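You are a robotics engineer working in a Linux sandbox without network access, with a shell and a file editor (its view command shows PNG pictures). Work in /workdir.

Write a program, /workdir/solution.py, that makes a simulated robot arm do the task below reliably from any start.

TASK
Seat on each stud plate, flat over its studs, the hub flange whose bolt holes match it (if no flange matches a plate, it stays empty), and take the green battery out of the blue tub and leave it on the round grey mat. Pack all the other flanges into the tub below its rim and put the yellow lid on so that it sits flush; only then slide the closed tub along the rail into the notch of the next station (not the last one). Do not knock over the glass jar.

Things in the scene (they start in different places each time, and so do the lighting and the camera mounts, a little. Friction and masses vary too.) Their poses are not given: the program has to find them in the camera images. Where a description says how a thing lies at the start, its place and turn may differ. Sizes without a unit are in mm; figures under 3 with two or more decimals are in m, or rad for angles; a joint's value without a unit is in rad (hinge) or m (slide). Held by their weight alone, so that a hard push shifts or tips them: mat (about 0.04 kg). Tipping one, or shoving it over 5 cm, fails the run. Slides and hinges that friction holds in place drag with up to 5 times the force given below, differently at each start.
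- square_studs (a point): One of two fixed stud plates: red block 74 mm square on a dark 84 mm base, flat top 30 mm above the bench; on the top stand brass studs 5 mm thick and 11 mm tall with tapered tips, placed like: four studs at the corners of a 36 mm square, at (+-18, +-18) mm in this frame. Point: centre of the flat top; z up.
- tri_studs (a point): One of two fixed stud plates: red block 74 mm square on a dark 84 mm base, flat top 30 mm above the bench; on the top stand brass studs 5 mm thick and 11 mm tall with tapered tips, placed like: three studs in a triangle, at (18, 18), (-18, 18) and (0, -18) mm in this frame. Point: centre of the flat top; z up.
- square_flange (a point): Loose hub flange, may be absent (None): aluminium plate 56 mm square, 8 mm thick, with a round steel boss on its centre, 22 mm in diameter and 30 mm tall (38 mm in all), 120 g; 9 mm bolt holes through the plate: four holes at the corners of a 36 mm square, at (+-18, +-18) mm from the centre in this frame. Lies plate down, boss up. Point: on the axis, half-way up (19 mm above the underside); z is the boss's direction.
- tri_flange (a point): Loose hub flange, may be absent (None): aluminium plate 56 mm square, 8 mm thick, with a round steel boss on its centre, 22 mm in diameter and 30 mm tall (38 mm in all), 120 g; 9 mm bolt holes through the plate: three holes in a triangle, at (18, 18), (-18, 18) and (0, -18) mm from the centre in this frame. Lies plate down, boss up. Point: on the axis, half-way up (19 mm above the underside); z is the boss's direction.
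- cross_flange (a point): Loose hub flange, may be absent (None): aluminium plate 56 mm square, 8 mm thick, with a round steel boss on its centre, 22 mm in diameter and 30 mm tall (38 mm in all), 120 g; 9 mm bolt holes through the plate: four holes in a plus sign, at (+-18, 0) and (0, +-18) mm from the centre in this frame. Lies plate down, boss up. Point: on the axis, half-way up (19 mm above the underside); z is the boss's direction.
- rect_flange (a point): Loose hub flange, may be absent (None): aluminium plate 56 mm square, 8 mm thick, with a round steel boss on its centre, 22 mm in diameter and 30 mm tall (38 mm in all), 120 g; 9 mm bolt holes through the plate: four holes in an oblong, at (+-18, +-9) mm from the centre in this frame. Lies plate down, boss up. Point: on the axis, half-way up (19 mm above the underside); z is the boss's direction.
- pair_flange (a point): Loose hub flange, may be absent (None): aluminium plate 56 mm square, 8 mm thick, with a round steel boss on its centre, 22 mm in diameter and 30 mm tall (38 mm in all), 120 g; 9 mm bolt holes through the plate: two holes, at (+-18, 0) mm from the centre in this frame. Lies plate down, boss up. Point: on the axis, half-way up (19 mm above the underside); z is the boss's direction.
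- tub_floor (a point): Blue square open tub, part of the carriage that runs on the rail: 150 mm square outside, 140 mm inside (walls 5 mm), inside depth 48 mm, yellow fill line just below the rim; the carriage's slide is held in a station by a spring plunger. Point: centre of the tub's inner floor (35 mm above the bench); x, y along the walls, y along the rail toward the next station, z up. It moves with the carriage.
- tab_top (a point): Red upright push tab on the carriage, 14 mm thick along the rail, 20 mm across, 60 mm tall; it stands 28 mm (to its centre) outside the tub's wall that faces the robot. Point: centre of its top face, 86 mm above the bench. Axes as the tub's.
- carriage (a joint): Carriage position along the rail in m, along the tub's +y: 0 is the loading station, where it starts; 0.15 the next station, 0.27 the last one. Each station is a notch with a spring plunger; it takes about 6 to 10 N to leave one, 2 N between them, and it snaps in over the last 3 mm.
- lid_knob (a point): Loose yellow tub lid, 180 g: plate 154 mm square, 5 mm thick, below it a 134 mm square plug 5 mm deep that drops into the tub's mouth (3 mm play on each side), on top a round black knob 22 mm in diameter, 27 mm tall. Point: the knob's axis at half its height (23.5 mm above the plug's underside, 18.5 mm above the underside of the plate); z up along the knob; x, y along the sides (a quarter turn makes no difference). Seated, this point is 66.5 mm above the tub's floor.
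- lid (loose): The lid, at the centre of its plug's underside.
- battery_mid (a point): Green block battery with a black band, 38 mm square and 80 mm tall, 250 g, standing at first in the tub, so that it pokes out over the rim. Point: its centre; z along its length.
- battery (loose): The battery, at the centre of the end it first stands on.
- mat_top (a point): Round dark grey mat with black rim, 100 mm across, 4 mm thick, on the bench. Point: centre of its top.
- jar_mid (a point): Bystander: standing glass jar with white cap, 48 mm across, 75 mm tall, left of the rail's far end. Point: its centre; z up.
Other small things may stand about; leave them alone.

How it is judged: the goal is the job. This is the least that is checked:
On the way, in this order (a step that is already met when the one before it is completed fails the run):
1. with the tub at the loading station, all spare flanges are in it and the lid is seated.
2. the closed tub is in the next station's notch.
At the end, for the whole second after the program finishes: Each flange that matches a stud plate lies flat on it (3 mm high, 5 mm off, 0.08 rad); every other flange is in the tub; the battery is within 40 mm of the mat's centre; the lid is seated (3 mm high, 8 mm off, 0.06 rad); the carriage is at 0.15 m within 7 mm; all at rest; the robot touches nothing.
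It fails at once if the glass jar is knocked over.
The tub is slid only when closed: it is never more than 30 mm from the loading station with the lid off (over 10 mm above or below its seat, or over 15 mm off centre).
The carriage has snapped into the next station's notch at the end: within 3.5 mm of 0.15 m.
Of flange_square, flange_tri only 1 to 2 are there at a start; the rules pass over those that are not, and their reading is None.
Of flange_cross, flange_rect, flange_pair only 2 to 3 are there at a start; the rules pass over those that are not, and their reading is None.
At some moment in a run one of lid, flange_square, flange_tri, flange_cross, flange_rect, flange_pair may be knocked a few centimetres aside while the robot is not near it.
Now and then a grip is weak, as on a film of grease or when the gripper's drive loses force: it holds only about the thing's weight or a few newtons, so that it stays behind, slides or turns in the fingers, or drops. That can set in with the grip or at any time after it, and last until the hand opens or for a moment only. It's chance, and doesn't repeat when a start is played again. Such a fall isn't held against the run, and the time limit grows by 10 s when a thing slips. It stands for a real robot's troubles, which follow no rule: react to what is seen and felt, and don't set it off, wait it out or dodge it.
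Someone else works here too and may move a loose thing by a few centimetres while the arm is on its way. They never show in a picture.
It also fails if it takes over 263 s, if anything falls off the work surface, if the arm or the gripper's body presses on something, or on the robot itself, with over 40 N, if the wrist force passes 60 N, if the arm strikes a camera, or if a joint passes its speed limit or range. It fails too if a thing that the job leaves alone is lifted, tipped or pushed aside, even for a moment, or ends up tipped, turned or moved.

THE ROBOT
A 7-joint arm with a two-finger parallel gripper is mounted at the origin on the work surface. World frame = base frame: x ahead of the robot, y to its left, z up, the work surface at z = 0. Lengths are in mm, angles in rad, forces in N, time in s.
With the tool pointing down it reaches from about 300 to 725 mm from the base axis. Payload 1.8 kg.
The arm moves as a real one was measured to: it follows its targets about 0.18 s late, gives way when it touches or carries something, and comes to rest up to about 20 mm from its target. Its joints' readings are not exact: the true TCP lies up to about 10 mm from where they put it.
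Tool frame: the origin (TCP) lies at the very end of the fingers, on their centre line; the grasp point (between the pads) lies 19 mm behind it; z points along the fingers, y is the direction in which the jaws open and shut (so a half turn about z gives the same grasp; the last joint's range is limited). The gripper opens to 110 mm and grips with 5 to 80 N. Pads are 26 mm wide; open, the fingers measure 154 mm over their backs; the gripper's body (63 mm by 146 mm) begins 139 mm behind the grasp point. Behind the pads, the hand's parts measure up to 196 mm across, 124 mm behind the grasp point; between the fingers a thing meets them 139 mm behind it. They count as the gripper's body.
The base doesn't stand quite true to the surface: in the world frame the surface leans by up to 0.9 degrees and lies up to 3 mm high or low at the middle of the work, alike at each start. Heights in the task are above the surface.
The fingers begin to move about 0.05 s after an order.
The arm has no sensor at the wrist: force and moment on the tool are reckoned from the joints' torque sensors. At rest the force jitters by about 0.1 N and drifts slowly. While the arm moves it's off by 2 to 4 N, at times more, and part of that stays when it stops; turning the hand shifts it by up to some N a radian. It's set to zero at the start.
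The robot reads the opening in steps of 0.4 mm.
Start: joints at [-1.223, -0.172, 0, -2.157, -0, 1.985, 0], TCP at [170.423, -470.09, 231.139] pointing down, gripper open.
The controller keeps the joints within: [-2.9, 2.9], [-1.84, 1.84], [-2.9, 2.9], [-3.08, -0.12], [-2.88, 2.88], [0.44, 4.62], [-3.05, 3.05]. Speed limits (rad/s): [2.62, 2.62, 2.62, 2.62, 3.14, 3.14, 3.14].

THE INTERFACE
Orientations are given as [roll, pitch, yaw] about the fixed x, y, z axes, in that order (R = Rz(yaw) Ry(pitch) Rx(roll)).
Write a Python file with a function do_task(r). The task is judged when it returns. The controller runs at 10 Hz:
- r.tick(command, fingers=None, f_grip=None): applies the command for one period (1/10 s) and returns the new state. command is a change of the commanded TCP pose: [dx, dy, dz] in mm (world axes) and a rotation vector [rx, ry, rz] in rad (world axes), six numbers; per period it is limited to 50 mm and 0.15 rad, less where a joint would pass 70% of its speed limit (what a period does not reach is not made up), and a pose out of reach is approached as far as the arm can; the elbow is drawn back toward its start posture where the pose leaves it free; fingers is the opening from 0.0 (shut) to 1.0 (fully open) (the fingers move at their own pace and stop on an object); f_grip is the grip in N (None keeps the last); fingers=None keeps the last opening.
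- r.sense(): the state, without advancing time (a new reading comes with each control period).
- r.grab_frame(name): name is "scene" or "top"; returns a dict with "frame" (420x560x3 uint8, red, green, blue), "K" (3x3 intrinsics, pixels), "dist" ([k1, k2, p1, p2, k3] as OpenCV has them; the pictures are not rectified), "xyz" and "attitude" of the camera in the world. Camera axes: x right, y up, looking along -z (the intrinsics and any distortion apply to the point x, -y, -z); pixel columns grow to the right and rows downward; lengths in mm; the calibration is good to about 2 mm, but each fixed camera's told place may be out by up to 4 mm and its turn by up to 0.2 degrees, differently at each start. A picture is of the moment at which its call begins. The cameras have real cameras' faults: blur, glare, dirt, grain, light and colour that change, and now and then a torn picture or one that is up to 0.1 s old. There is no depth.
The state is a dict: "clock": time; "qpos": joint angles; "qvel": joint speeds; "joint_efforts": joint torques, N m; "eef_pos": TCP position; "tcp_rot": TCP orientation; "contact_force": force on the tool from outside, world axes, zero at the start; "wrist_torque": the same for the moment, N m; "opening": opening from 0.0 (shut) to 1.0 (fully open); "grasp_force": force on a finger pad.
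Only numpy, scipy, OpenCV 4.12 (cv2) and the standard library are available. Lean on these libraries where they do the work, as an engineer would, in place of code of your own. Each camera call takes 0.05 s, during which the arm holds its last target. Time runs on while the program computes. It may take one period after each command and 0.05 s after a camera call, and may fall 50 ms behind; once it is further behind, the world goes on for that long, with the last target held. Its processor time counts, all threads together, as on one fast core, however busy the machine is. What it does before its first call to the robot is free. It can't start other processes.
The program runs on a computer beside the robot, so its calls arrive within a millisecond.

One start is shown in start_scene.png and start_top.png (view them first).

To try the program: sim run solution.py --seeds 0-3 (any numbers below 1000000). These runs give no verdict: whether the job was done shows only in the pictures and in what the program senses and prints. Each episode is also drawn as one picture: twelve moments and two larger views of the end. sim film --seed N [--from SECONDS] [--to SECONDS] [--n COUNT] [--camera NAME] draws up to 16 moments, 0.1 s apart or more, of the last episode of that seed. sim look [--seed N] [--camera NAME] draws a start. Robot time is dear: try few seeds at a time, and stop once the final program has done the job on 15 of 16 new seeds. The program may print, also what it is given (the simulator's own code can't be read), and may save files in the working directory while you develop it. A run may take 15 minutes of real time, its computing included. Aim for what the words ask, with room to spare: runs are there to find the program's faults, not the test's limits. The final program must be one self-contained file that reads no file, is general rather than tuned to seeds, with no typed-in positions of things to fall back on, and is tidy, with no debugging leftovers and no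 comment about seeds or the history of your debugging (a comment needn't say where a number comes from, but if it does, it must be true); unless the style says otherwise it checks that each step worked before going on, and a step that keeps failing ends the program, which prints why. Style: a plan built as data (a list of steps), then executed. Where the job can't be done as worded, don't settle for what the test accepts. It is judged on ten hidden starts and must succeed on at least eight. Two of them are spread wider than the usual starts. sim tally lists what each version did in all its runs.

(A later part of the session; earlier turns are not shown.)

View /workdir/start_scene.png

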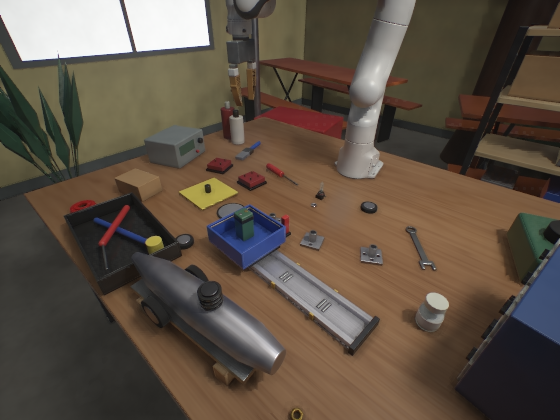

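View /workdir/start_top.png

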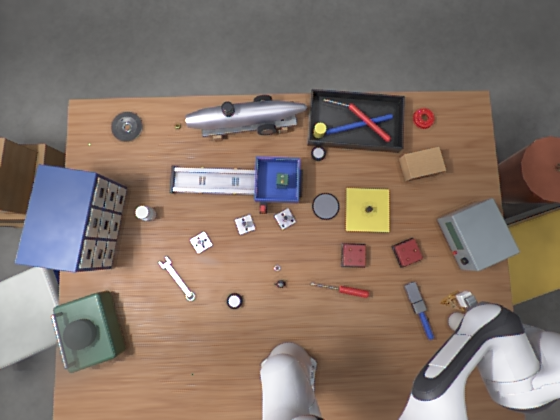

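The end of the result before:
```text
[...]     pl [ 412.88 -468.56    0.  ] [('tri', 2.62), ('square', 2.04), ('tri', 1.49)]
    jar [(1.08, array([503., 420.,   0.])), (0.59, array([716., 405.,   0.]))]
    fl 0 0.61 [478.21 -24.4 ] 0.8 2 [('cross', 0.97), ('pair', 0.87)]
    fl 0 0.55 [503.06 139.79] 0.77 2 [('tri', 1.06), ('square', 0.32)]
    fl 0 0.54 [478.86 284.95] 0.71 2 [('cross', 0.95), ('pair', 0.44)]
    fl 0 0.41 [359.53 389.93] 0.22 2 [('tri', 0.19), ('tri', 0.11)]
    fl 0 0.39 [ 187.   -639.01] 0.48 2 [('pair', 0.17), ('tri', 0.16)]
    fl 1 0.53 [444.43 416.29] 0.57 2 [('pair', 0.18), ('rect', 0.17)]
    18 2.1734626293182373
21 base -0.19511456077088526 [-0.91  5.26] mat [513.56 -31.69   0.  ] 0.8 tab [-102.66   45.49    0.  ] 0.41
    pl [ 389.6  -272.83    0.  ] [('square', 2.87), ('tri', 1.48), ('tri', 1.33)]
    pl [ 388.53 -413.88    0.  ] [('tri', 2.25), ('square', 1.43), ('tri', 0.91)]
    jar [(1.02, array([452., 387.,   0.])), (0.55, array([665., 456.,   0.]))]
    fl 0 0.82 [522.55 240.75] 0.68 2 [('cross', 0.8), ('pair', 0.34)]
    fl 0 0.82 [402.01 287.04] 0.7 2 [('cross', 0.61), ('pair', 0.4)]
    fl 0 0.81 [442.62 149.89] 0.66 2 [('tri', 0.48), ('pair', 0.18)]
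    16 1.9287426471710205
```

```bash
cd /workdir; cat > ed.py <<'E'
class Ed:
    def __init__(s,f): s.f=f; s.s=open(f).read()
    def rep(s,a,b):
        assert s.s.count(a)==1,(s.s.count(a),a)
        s.s=s.s.replace(a,b); open(s.f,'w').write(s.s)
    def between(s,a,b,new):
        i=s.s.index(a);j=s.s.index(b,i) if b else len(s.s);s.s=s.s[:i]+new+s.s[j:]; open(s.f,'w').write(s.s)
E
python3 - <<'E'
from ed import Ed
e=Ed('src/a_vision.py')
e.rep("centre=(470, 0), reach=(330, 660)","centre=(510, 0), reach=(350, 660)")
e=Ed('t2.py')
e.rep("pl=locate(PLATE,V,'red',30,oblong(74,74),2)","pl=locate(PLATE,V,'red',28,oblong(76,76),4);print([round(p.match,2) for p in pl]);pl=pl[:2]")
e.between("    for p in pl:\n","    M=Map","")
e.rep("    print('    jar',[(round(a,2),p) for a,p,_ in j])","    jar=fit(Thing(JAR,j[0][1]),V,SHIFT);cov.append(jar)")
e.between("        if ps[0][0]>.15","    print('   ',len","""        o=[]
        for P in patches_of(f,V,cov,4):
            sh=P.shares(f);ins=sh[:,:len(f.shape.paints)].sum(1);r_,g_,b_=P.colours.T+8
            t=(r_-b_)/np.maximum(r_,b_)
            o.append(-np.corrcoef(ins,t)[0,1])
        if o: ROWS.append((np.mean(o),s,st,f.match,ps[0][0],f.pos[:2],np.array(o),ps[0][1].kind))
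""")
e.rep("    print('   ',len(c),time.time()-t0)\n","""  ROWS.sort(key=lambda r:-r[0])
  for r in ROWS[55:135]: print('%.2f s%d st %.2f m %.2f ev %.2f'%r[:5],*r[5:])
""")
e.rep("  T=[]","  ROWS=[]")
e=Ed('src/b_world.py')
e.between("    weights = (1.0","def locate_mat",'''    score = np.mean([area.colour(view, z, colour) for view in views], axis=0)
    return [Thing(shape, at_height(pos, base), rot, match=strength)
            for strength, pos, rot in area.search(score, outline, period, count, least=0.15)]


''')
E
OMP_NUM_THREADS=1 python3 t2.py
```

```text
[0.64, 0.62, 0.61, 0.4]
0 base -1.98534970251773 [-8.93  5.14] mat [ 546.96 -101.24    0.  ] 0.86 tab [-102.56   45.37    0.  ] 0.69
[0.57, 0.53, 0.46, 0.33]
1 base 0.006706244439025424 [-9.27 -1.48] mat [417.   -76.51   0.  ] 0.94 tab [-100.38   45.11    0.  ] 0.47
[0.57, 0.57, 0.48, 0.35]
2 base -2.373426598710492 [-11.29  -4.54] mat [ 519.29 -112.24    0.  ] 0.94 tab [-102.49   46.07    0.  ] 0.59
[0.6, 0.54, 0.52, 0.39]
3 base -0.4402673605058251 [-1.64 -2.22] mat [431.77  25.46   0.  ] 0.96 tab [-102.64   45.52    0.  ] 0.62
[0.67, 0.6, 0.46, 0.34]
4 base -0.20545054571558327 [-7.44  0.85] mat [ 468.57 -161.45    0.  ] 0.91 tab [-102.72   45.2     0.  ] 0.77
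[0.61, 0.6, 0.46, 0.34]
5 base -0.8183744564971945 [ 0.25 -3.04] mat [439.1  -38.12   0.  ] 0.74 tab [-102.19   45.67    0.  ] 0.64
[0.67, 0.65, 0.52, 0.37]
6 base 0.6604004151401429 [-2.48  0.23] mat [491.55 -30.96   0.  ] 0.72 tab [-102.76   45.36    0.  ] 0.57
[0.61, 0.61, 0.54, 0.37]
7 base -1.2028392417724993 [-1.03 -3.26] mat [452.99 -59.33   0.  ] 0.95 tab [-102.83   45.95    0.  ] 0.75
[0.61, 0.54, 0.48, 0.37]
8 base 0.03204239671588549 [-3.93 -0.29] mat [ 421.89 -163.31    0.  ] 0.89 tab [-102.11   50.84    0.  ] 0.56
[0.62, 0.53, 0.52, 0.34]
9 base -1.5197338963390405 [-9.35  0.93] mat [419.27 -71.28   0.  ] 0.92 tab [-99.39  49.27   0.  ] 0.61
[0.63, 0.59, 0.47, 0.35]
10 base 0.04952373864991645 [-3.51  0.81] mat [ 427.36 -162.72    0.  ] 0.93 tab [-102.52   44.61    0.  ] 0.62
[0.52, 0.5, 0.37, 0.3]
11 base -1.4781885291276218 [-6.96 -4.49] mat [ 424.34 -100.35    0.  ] 0.82 tab [-101.36   44.25    0.  ] 0.64
[0.59, 0.49, 0.34, 0.31]
12 base 0.07780017258686404 [-4.05 -1.6 ] mat [ 431.8  -142.83    0.  ] 0.92 tab [-101.78   46.14    0.  ] 0.7
[0.61, 0.6, 0.59, 0.37]
13 base -2.6514761100493835 [-8.38  0.04] mat [416.6  -96.28   0.  ] 0.94 tab [-102.87   46.1     0.  ] 0.72
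[0.55, 0.49, 0.45, 0.31]
14 base 1.7193514921685196 [-8.9  5.3] mat [ 460.13 -177.12    0.  ] 0.92 tab [-102.58   43.36    0.  ] 0.81
[0.59, 0.51, 0.47, 0.37]
15 base -0.3320688269906366 [-10.12   0.72] mat [450.72 -66.59   0.  ] 0.93 tab [-101.17   44.36    0.  ] 0.76
[0.59, 0.43, 0.37, 0.35]
16 base 3.0831703391914353 [-7.66  3.42] mat [455.51 -18.45   0.  ] 0.93 tab [-101.85   45.56    0.  ] 0.61
[0.57, 0.5, 0.45, 0.33]
17 base 0.26105655611499035 [-3.6  -2.38] mat [418.68 -96.5    0.  ] 0.95 tab [-102.2    45.28    0.  ] 0.67
[0.52, 0.52, 0.47, 0.35]
18 base 1.67519382107582 [-5.17  4.14] mat [ 399.34 -175.27    0.  ] 0.89 tab [-101.27   45.02    0.  ] 0.64
[0.55, 0.55, 0.54, 0.34]
19 base 0.4364491486751746 [-1.13  9.14] mat [493.26  20.35   0.  ] 0.87 tab [-102.28   44.83    0.  ] 0.74
[0.58, 0.55, 0.54, 0.36]
20 base -0.3404527598691006 [-10.76   5.04] mat [ 416.54 -208.83    0.  ] 0.86 tab [-107.93   44.33    0.  ] 0.67
[0.64, 0.62, 0.56, 0.34]
21 base -2.3812280741136536 [-0.3  -2.82] mat [513.42 -32.15   0.  ] 0.85 tab [-102.36   45.87    0.  ] 0.45
0.93 s11 st 0.80 m 0.76 ev 0.93 [326.28 261.88] [0.97 0.88] rect
0.93 s12 st 0.70 m 0.89 ev 1.80 [534.27 422.4 ] [0.94 0.92] cross
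0.92 s15 st 0.75 m 0.84 ev 1.79 [567.32 161.75] [0.95 0.9 ] pair
0.92 s13 st 0.76 m 0.81 ev 0.36 [519.55 -26.23] [0.92] pair
0.92 s11 st 0.79 m 0.75 ev 0.70 [445.57 286.8 ] [0.97 0.87] tri
0.92 s13 st 0.64 m 0.61 ev 0.73 [375.53 285.26] [0.93 0.91] square
0.92 s0 st 0.80 m 0.74 ev 0.98 [414.36  82.74] [0.94 0.9 ] rect
0.92 s8 st 0.75 m 0.86 ev 0.95 [469.76 254.69] [0.96 0.88] pair
0.92 s12 st 0.73 m 0.82 ev 1.39 [433.45 345.64] [0.94 0.9 ] rect
0.92 s0 st 0.80 m 0.78 ev 1.02 [332.63 259.9 ] [0.95 0.89] square
0.92 s12 st 0.81 m 0.70 ev 0.81 [338.26 327.53] [0.98 0.85] square
0.92 s0 st 0.73 m 0.78 ev 0.55 [345.57 358.69] [0.93 0.9 ] pair
0.91 s17 st 0.71 m 0.84 ev 1.30 [409.07 244.71] [0.9  0.92] pair
0.91 s1 st 0.75 m 0.66 ev 0.62 [479.69 446.36] [0.92 0.91] square
0.91 s20 st 0.55 m 0.77 ev 1.05 [503.04 139.94] [0.95 0.87] tri
0.91 s6 st 0.82 m 0.74 ev 0.81 [336.91 321.64] [0.95 0.86] square
0.90 s9 st 0.77 m 0.64 ev 0.40 [481.19 328.34] [0.91 0.9 ] square
0.90 s4 st 0.81 m 0.83 ev 1.52 [400.28 184.64] [0.96 0.84] rect
0.90 s3 st 0.65 m 0.78 ev 1.08 [535.95 420.61] [0.89 0.91] tri
0.90 s14 st 0.76 m 0.66 ev 0.97 [434.04  60.09] [0.93 0.88] cross
0.90 s5 st 0.57 m 0.67 ev 1.11 [488.64 180.05] [0.92 0.89] square
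0.90 s4 st 0.85 m 0.81 ev 0.69 [336.5 264.6] [0.98 0.82] pair
0.90 s8 st 0.81 m 0.78 ev 1.07 [427.28 136.32] [0.93 0.86] square
0.89 s9 st 0.64 m 0.68 ev 0.37 [378.64 343.03] [0.86 0.92] pair
0.88 s18 st 0.82 m 0.70 ev 0.93 [294.35 314.87] [0.91 0.86] cross
0.88 s11 st 0.80 m 0.67 ev 0.67 [406.9  123.51] [0.92 0.84] cross
0.88 s4 st 0.82 m 0.82 ev 1.57 [531.72 367.44] [0.99 0.77] square
0.87 s4 st 0.80 m 0.80 ev 1.40 [437.56 318.91] [0.95 0.78] cross
0.86 s21 st 0.83 m 0.68 ev 0.71 [521.4  240.57] [0.94 0.78] cross
0.86 s13 st 0.56 m 0.74 ev 0.76 [498.58 347.46] [0.8  0.91] cross
0.85 s5 st 0.48 m 0.72 ev 1.22 [369.09 249.99] [0.84 0.86] rect
0.84 s11 st 0.73 m 0.52 ev 0.10 [238.   208.41] [0.87 0.8 ] cross
0.84 s5 st 0.42 m 0.70 ev 0.11 [413.39 402.39] [0.84 0.83] pair
0.81 s15 st 0.53 m 0.62 ev 0.10 [247.66 203.15] [0.8  0.82] square
0.80 s7 st 0.53 m 0.60 ev 0.15 [251.98 208.05] [0.78 0.83] cross
0.80 s16 st 0.49 m 0.56 ev 0.10 [240.66 196.03] [0.79 0.82] square
0.80 s13 st 0.69 m 0.55 ev 0.13 [278.16 210.5 ] [0.84 0.77] tri
0.80 s12 st 0.53 m 0.52 ev 0.10 [235.39 191.24] [0.78 0.82] pair
0.79 s3 st 0.52 m 0.60 ev 0.12 [265.89 208.47] [0.78 0.81] square
0.79 s1 st 0.58 m 0.46 ev 0.10 [271.21 202.94] [0.75 0.83] tri
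0.78 s17 st 0.57 m 0.50 ev 0.20 [244.87 198.98] [0.76 0.79] cross
0.77 s8 st 0.51 m 0.51 ev 0.12 [283.92 194.95] [0.79 0.75] square
0.77 s21 st 0.51 m 0.63 ev 0.09 [266.66 231.54] [0.71 0.83] cross
0.77 s2 st 0.48 m 0.53 ev 0.12 [307.44 191.35] [0.77 0.77] square
0.76 s14 st 0.58 m 0.58 ev 0.09 [257.48 160.4 ] [0.81 0.7 ] square
0.75 s20 st 0.47 m 0.52 ev 0.09 [258.58 194.14] [0.79 0.72] tri
0.75 s19 st 0.49 m 0.56 ev 0.16 [288.8  213.62] [0.78 0.71] square
0.75 s6 st 0.54 m 0.43 ev 0.14 [266.61 240.75] [0.76 0.74] cross
0.75 s0 st 0.58 m 0.55 ev 0.17 [293.25 152.21] [0.79 0.7 ] cross
0.74 s5 st 0.66 m 0.49 ev 0.14 [249.49 169.5 ] [0.83 0.65] square
0.74 s10 st 0.56 m 0.49 ev 0.17 [288.69 205.27] [0.74 0.73] cross
0.70 s4 st 0.53 m 0.51 ev 0.12 [245.58 217.8 ] [0.75 0.64] pair
0.66 s6 st 0.66 m 0.45 ev 0.01 [481.1  -40.71] [0.52 0.8 ] tri
0.65 s5 st 0.65 m 0.46 ev 0.24 [ 269.67 -404.11] [0.67 0.63] rect
0.65 s3 st 0.60 m 0.56 ev 0.31 [ 281.22 -359.68] [0.64 0.66] rect
0.65 s7 st 0.60 m 0.52 ev 0.32 [ 259.26 -401.39] [0.67 0.63] rect
0.64 s18 st 0.50 m 0.55 ev 0.10 [ 733.42 -128.48] [0.7  0.59] square
0.64 s2 st 0.48 m 0.58 ev 0.09 [ 735.79 -130.06] [0.65 0.63] rect
0.64 s13 st 0.62 m 0.50 ev 0.18 [ 211.84 -418.74] [0.68 0.6 ] rect
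0.64 s17 st 0.59 m 0.49 ev 0.17 [ 291.   -350.28] [0.6  0.67] rect
0.63 s12 st 0.56 m 0.58 ev 0.16 [ 733.99 -130.68] [0.65 0.62] pair
0.63 s13 st 0.47 m 0.65 ev 0.10 [ 732.61 -128.91] [0.64 0.62] pair
0.63 s2 st 0.58 m 0.58 ev 0.22 [ 256.   -358.29] [0.63 0.62] rect
0.62 s10 st 0.48 m 0.62 ev 0.09 [ 734.04 -127.99] [0.66 0.59] pair
0.62 s11 st 0.58 m 0.57 ev 0.19 [ 732.56 -132.2 ] [0.66 0.59] cross
0.62 s16 st 0.53 m 0.63 ev 0.06 [ 732.75 -129.31] [0.66 0.58] tri
0.62 s6 st 0.46 m 0.59 ev 0.10 [ 733.2  -134.92] [0.65 0.59] tri
0.62 s17 st 0.46 m 0.41 ev 0.10 [ 738.61 -130.38] [0.67 0.57] cross
0.62 s1 st 0.54 m 0.52 ev 0.23 [ 263.17 -399.28] [0.68 0.56] rect
0.62 s3 st 0.49 m 0.64 ev 0.13 [ 734.19 -133.25] [0.63 0.6 ] pair
0.62 s7 st 0.49 m 0.63 ev 0.18 [ 731.44 -132.78] [0.67 0.57] pair
0.61 s18 st 0.52 m 0.44 ev 0.11 [301.74 167.56] [0.44 0.77] square
0.61 s12 st 0.57 m 0.53 ev 0.12 [ 289.15 -400.79] [0.63 0.58] rect
0.61 s9 st 0.60 m 0.48 ev 0.13 [ 278.71 -395.2 ] [0.62 0.59] rect
0.60 s10 st 0.61 m 0.59 ev 0.23 [ 254.22 -431.96] [0.62 0.58] rect
0.59 s6 st 0.60 m 0.58 ev 0.23 [ 267.23 -383.67] [0.65 0.53] rect
0.59 s19 st 0.61 m 0.35 ev 0.10 [484.32  35.48] [0.5  0.69] tri
0.59 s20 st 0.40 m 0.66 ev 0.08 [ 732.87 -133.1 ] [0.59 0.59] pair
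0.59 s0 st 0.61 m 0.46 ev 0.24 [ 283.6  -423.51] [0.64 0.54] rect
0.59 s16 st 0.58 m 0.43 ev 0.17 [ 301.53 -434.07] [0.64 0.54] rect
```

```bash
cd /workdir; cat > t3.py <<'E'
from t2 import *
from scipy.optimize import minimize
G0=dict(bx=50,by=146,b0=228,b1=156,sx=22,sy0=9,sy1=35,s1=140,mx=29,my0=12,my1=41.5,m1=117,fx=26,ftx=23,f2=38,f1=33,fm=20,f0=2,dx=0)
def hand_shape(op,G=G0):
    g=type('g',(),G)
    faces=prism(oblong(g.bx,g.by),-g.b0,-g.b1,'body',3)
    for side in(-1,1):
        def sec(w,y0,y1): return oblong(w,y1-y0,side*g.dx,side*(op/2+(y0+y1)/2))
        faces+=prism(sec(g.sx,g.sy0,g.sy1),-g.b1,-g.s1,'slide',2,1)
        faces+=prism(sec(g.mx,g.my0,g.my1),-g.s1,-g.m1,('mount',side),1)
        S=[level(sec(w,0,t),-z) for z,w,t in((g.m1,g.fx,g.f2),(82,g.fx,g.f1),(44,(g.fx+g.ftx)/2,g.fm),(0,g.ftx,g.f0))]
        for a,b in zip(S,S[1:]): faces+=walls(a,b,('finger',side),0)
    return Shape(faces)
DH=[(0,333,0),(0,0,-1),(0,316,1),(82.5,0,1),(-82.5,384,-1),(0,0,1),(88,0,1)]
def jac(q,p):
    R=np.eye(3);o=np.zeros(3);J=[]
    for (a,d,al),t in zip(DH,q):
        o=o+R[:,0]*a;R=R@turn((al*QUARTER,0,0))@about_z(t);o=o+R[:,2]*d
        J.append(np.r_[np.cross(R[:,2],p-o),R[:,2]])
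    return np.array(J).T,R.T@(p-o)
def setup(s):
    V=load(s)
    tub=locate(TUB,V[:1],'blue',75,oblong(152,152))[0];tub.rot=about_z(wrap(tub.yaw,QUARTER))
    bat=fit(locate(BATTERY,V,'green',112,oblong(38,38),area=Map(tub.pos,(100,100)),base=35)[0],V[:1])
    tub=fit(tub,V[:1],covers=[bat])
    lid=locate(LID,V,'yellow',10,oblong(154,154))[0];pl=[p for p in locate(PLATE,V,'red',30,oblong(74,74),3) if p.pos[0]<700]
    return V,adjust_cameras(V,[(tub,70,[bat]),(bat,60,[]),(lid,10,[tub,bat])]+[(p,25,[tub,bat]) for p in pl]+[(p,10,[tub,bat]) for p in locate(BLANK_FLANGE,V,'grey',8,oblong(56,56),3)])
if __name__=='__main__':
  T=[];D=[]
  for seed,f in((0,'e1'),(3,'e2')):
    V,base=setup(seed);log,shots=pickle.load(open(f'd/{f}.pkl','rb'));A=[];B=[]
    for s,d in shots:
        R=turn(base[3:])@Rotation.from_euler('xyz',s['tcp_rot']).as_matrix();p=turn(base[3:])@s['eef_pos']+base[:3]
        v=View(V[1].camera,np.median([f['frame'] for f in d['scene']],0).astype(np.uint8),V[1].image if s['clock']>1 else None)
        t0=time.time();h=Thing(hand_shape(s['opening']*110),p,R);h=fit(h,[v],(0,1),rounds=12);h2=fit(h,[v],(0,1,2));h3=fit(h2,[v],FREE)
        ray=p-R[:,2]*110-v.camera.pos;ray/=np.linalg.norm(ray);a=np.cross(ray,UP);a/=np.linalg.norm(a);E=np.array([a,np.cross(a,ray),ray])
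        J,chk=jac(s['qpos'],s['eef_pos'])
        print(p,'%.2f'%yaw_of(R),E[:2]@(h.pos-p),E@(h2.pos-p),rotvec_of(h3.rot@R.T)*1e3,round(h2.match,2),round(time.time()-t0,2))
        A.append(E[:2]@np.c_[jac(s['qpos'],s['eef_pos']-R[:,2]*110)[0][:3]*.006,np.eye(3)*4,np.cross(np.eye(3),p-R[:,2]*110).T*.005]);B.append(E[:2]@(h2.pos-p))
        T.append(tile(v,h2,310));D.append((v,h3,s['opening']*110))
    A=np.vstack(A)/.5;B=np.hstack(B)/.5;x=np.linalg.solve(A.T@A+np.eye(13),A.T@B);print(chk,x,'\n',((B-A@x)*.5).reshape(-1,2).T)
  sheet(T[:24],6)
  D=[d for d in D if d[1].pos[1]>200];G=dict(G0)
  for it in range(2):
    D=[(v,fit(replace(h,shape=hand_shape(o,G)),[v],(0,1,3,4,5),rounds=2),o) for v,h,o in D];P=[Patch(v,h) for v,h,o in D]
    cost=lambda G:sum(np.log(p.misfit(replace(h,shape=hand_shape(o,G)))) for p,(v,h,o) in zip(P,D))
    for k in G:
        c=[cost({**G,k:G[k]+e}) for e in(-1.5,-.5,0,.5,1.5)];G[k]+=(-1.5,-.5,0,.5,1.5)[np.argmin(c)]
    print(G,cost(G))
E
OMP_NUM_THREADS=1 python3 t3.py
```

View /workdir/a.png

```text
[ 171.15 -468.44  229.76] -1.22 [4.29 1.46] [4.47 2.8  7.08] [-2.69 -1.56  9.65] 0.54 0.21
[ 398.36 -295.37   74.4 ] -0.01 [8.2  2.73] [8.22 2.66 2.49] [ 81.63 -30.09  21.21] 0.64 0.19
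[ 397.82 -297.22   74.54] -1.56 [6.55 2.82] [6.58 2.87 8.49] [27.7   9.7   6.64] 0.71 0.21
[ 397.79 -297.25   74.54] -1.56 [6.74 1.85] [ 6.85  2.16 -0.58] [31.57  9.32  8.1 ] 0.69 0.29
[428.52   0.85 111.26] -0.05 [6.57 3.46] [6.5  3.55 3.63] [ 39.36 -26.31  19.86] 0.62 0.34
[412.27 247.27  72.65] -0.02 [1.31 6.29] [1.28 6.38 1.52] [ 21.02 -41.63  18.77] 0.48 0.61
[411.37 248.66  72.58] 1.52 [-0.09  4.55] [-0.02  5.99 16.91] [  3.92 -34.49  27.48] -0.15 0.34
[622.48 249.79 238.41] 0.59 [3.09 2.67] [ 3.43  3.26 -0.35] [21.32 -2.88 41.5 ] 0.52 1.46
[621.68 250.28 238.12] -0.91 [1.67 3.04] [ 2.54  1.31 23.29] [24.05  1.81 20.65] 0.49 0.56
[ -0.   -0.  348.3] [ 0.25  0.07  0.16 -1.33 -0.12 -1.1  -0.   -1.15 -0.47  1.78 -0.35  0.83  0.21] 
 [[ 0.1   0.81 -0.82 -0.56  1.02  0.48 -0.75  0.25 -0.61]
 [ 0.21  0.09  0.3  -0.4  -0.4   0.47  0.07  0.88 -1.09]]
[ 170.03 -469.91  230.59] -1.22 [ 3.2 -0.4] [ 3.23 -1.2  -0.51] [ 21.59 -22.72  17.28] 0.71 0.17
[ 412.44 -295.58  158.33] -0.69 [ 6.48 -0.22] [ 6.44 -1.    2.16] [ 35.51 -25.39 -24.21] 0.49 0.17
[454.57  -0.36 168.66] -0.78 [6.62 0.22] [ 6.74 -0.18  3.2 ] [ 57.63 -42.4   28.22] 0.46 0.23
[622.26 276.98 244.81] -1.09 [ 4.74 -1.26] [ 5.12 -1.86  3.53] [ -1.28 -22.36  12.19] 0.42 0.47
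[623.14 278.41 244.01] -0.31 [ 4.08 -0.02] [4.34 0.02 2.92] [12.69  5.14  8.53] 0.59 1.07
[623.24 279.36 243.61] 0.44 [4.28 0.65] [4.3  0.66 0.79] [-16.24  20.23  37.63] 0.41 1.08
[623.53 279.68 243.24] 0.44 [3.75 0.39] [3.76 0.46 0.62] [-6.66 20.83 40.9 ] 0.47 1.12
[623.73 279.76 243.05] 0.44 [4.28 0.46] [4.29 0.53 0.35] [-23.36  13.97  57.88] 0.42 1.07
[622.63 282.57 243.55] 1.29 [ 3.1  -0.29] [ 2.44 -0.95 16.8 ] [  0.49  -1.17 -16.74] 0.63 1.23
[621.61 282.68 243.41] 2.01 [ 3.86 -0.25] [ 4.25 -0.57  6.31] [  0.6  -15.87   9.84] 0.36 0.5
[619.98 283.26 243.5 ] 2.88 [2.9  0.19] [3.05 0.15 2.79] [10.78 -3.03 10.03] 0.63 1.04
[402.56 399.04 114.78] 1.59 [1.26 0.29] [ 1.29 -1.08 23.25] [ -7.36 -17.2   -4.1 ] 0.44 0.44
[403.53 398.88 114.84] 0.06 [-1.22  1.43] [-1.17  1.52  3.01] [ -4.67 -12.12  25.58] 0.45 0.73
[523.77 354.2  146.96] 0.65 [-4.2  -2.03] [-3.63 -1.64  4.15] [  5.4  -40.11   4.87] 0.5 1.08
[638.27   4.64 200.58] 0.03 [ 3.79 -0.92] [ 3.73 -0.69 -4.54] [ -5.24 -46.01  27.9 ] 0.65 0.55
[ 539.49 -311.76  136.53] -0.49 [ 6.33 -2.43] [ 6.45 -2.68 -2.2 ] [ 0.49  9.19 18.99] 0.7 0.27
[ 496.6  -284.06  113.5 ] -0.50 [ 6.69 -1.8 ] [ 6.77 -1.93 -1.94] [ 0.15  6.68 16.31] 0.59 0.24
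[ -0.   -0.  348.3] [-0.22  0.34  0.41 -0.84  1.77 -1.95  0.   -0.37  0.05  0.55 -0.49 -0.12 -0.17] 
 [[-1.63 -0.32  0.63  0.99  0.26  0.22 -0.32  0.22 -1.62  0.19 -1.03  2.22 -0.21 -1.77  0.83  0.93  0.86]
 [ 0.39  0.4   0.29 -1.66  0.27  0.94  0.77  0.86 -0.64 -0.27  0.41 -1.86  0.8  -0.4   0.83 -0.84 -0.34]]
{'bx': 49.5, 'by': 144.5, 'b0': 228.5, 'b1': 155.5, 'sx': 22.5, 'sy0': 9, 'sy1': 33.5, 's1': 140.5, 'mx': 29, 'my0': 11.5, 'my1': 41.5, 'm1': 116.5, 'fx': 24.5, 'ftx': 24.5, 'f2': 37.5, 'f1': 34.5, 'fm': 21.5, 'f0': 3.5, 'dx': 0.5} 100.18930696919227
{'bx': 49.0, 'by': 143.0, 'b0': 228.5, 'b1': 155.5, 'sx': 23.0, 'sy0': 9, 'sy1': 34.0, 's1': 140.5, 'mx': 28.5, 'my0': 11.5, 'my1': 41.5, 'm1': 116.5, 'fx': 25.0, 'ftx': 24.5, 'f2': 37.5, 'f1': 35.0, 'fm': 22.0, 'f0': 3.5, 'dx': 0.5} 100.18629159638468
```

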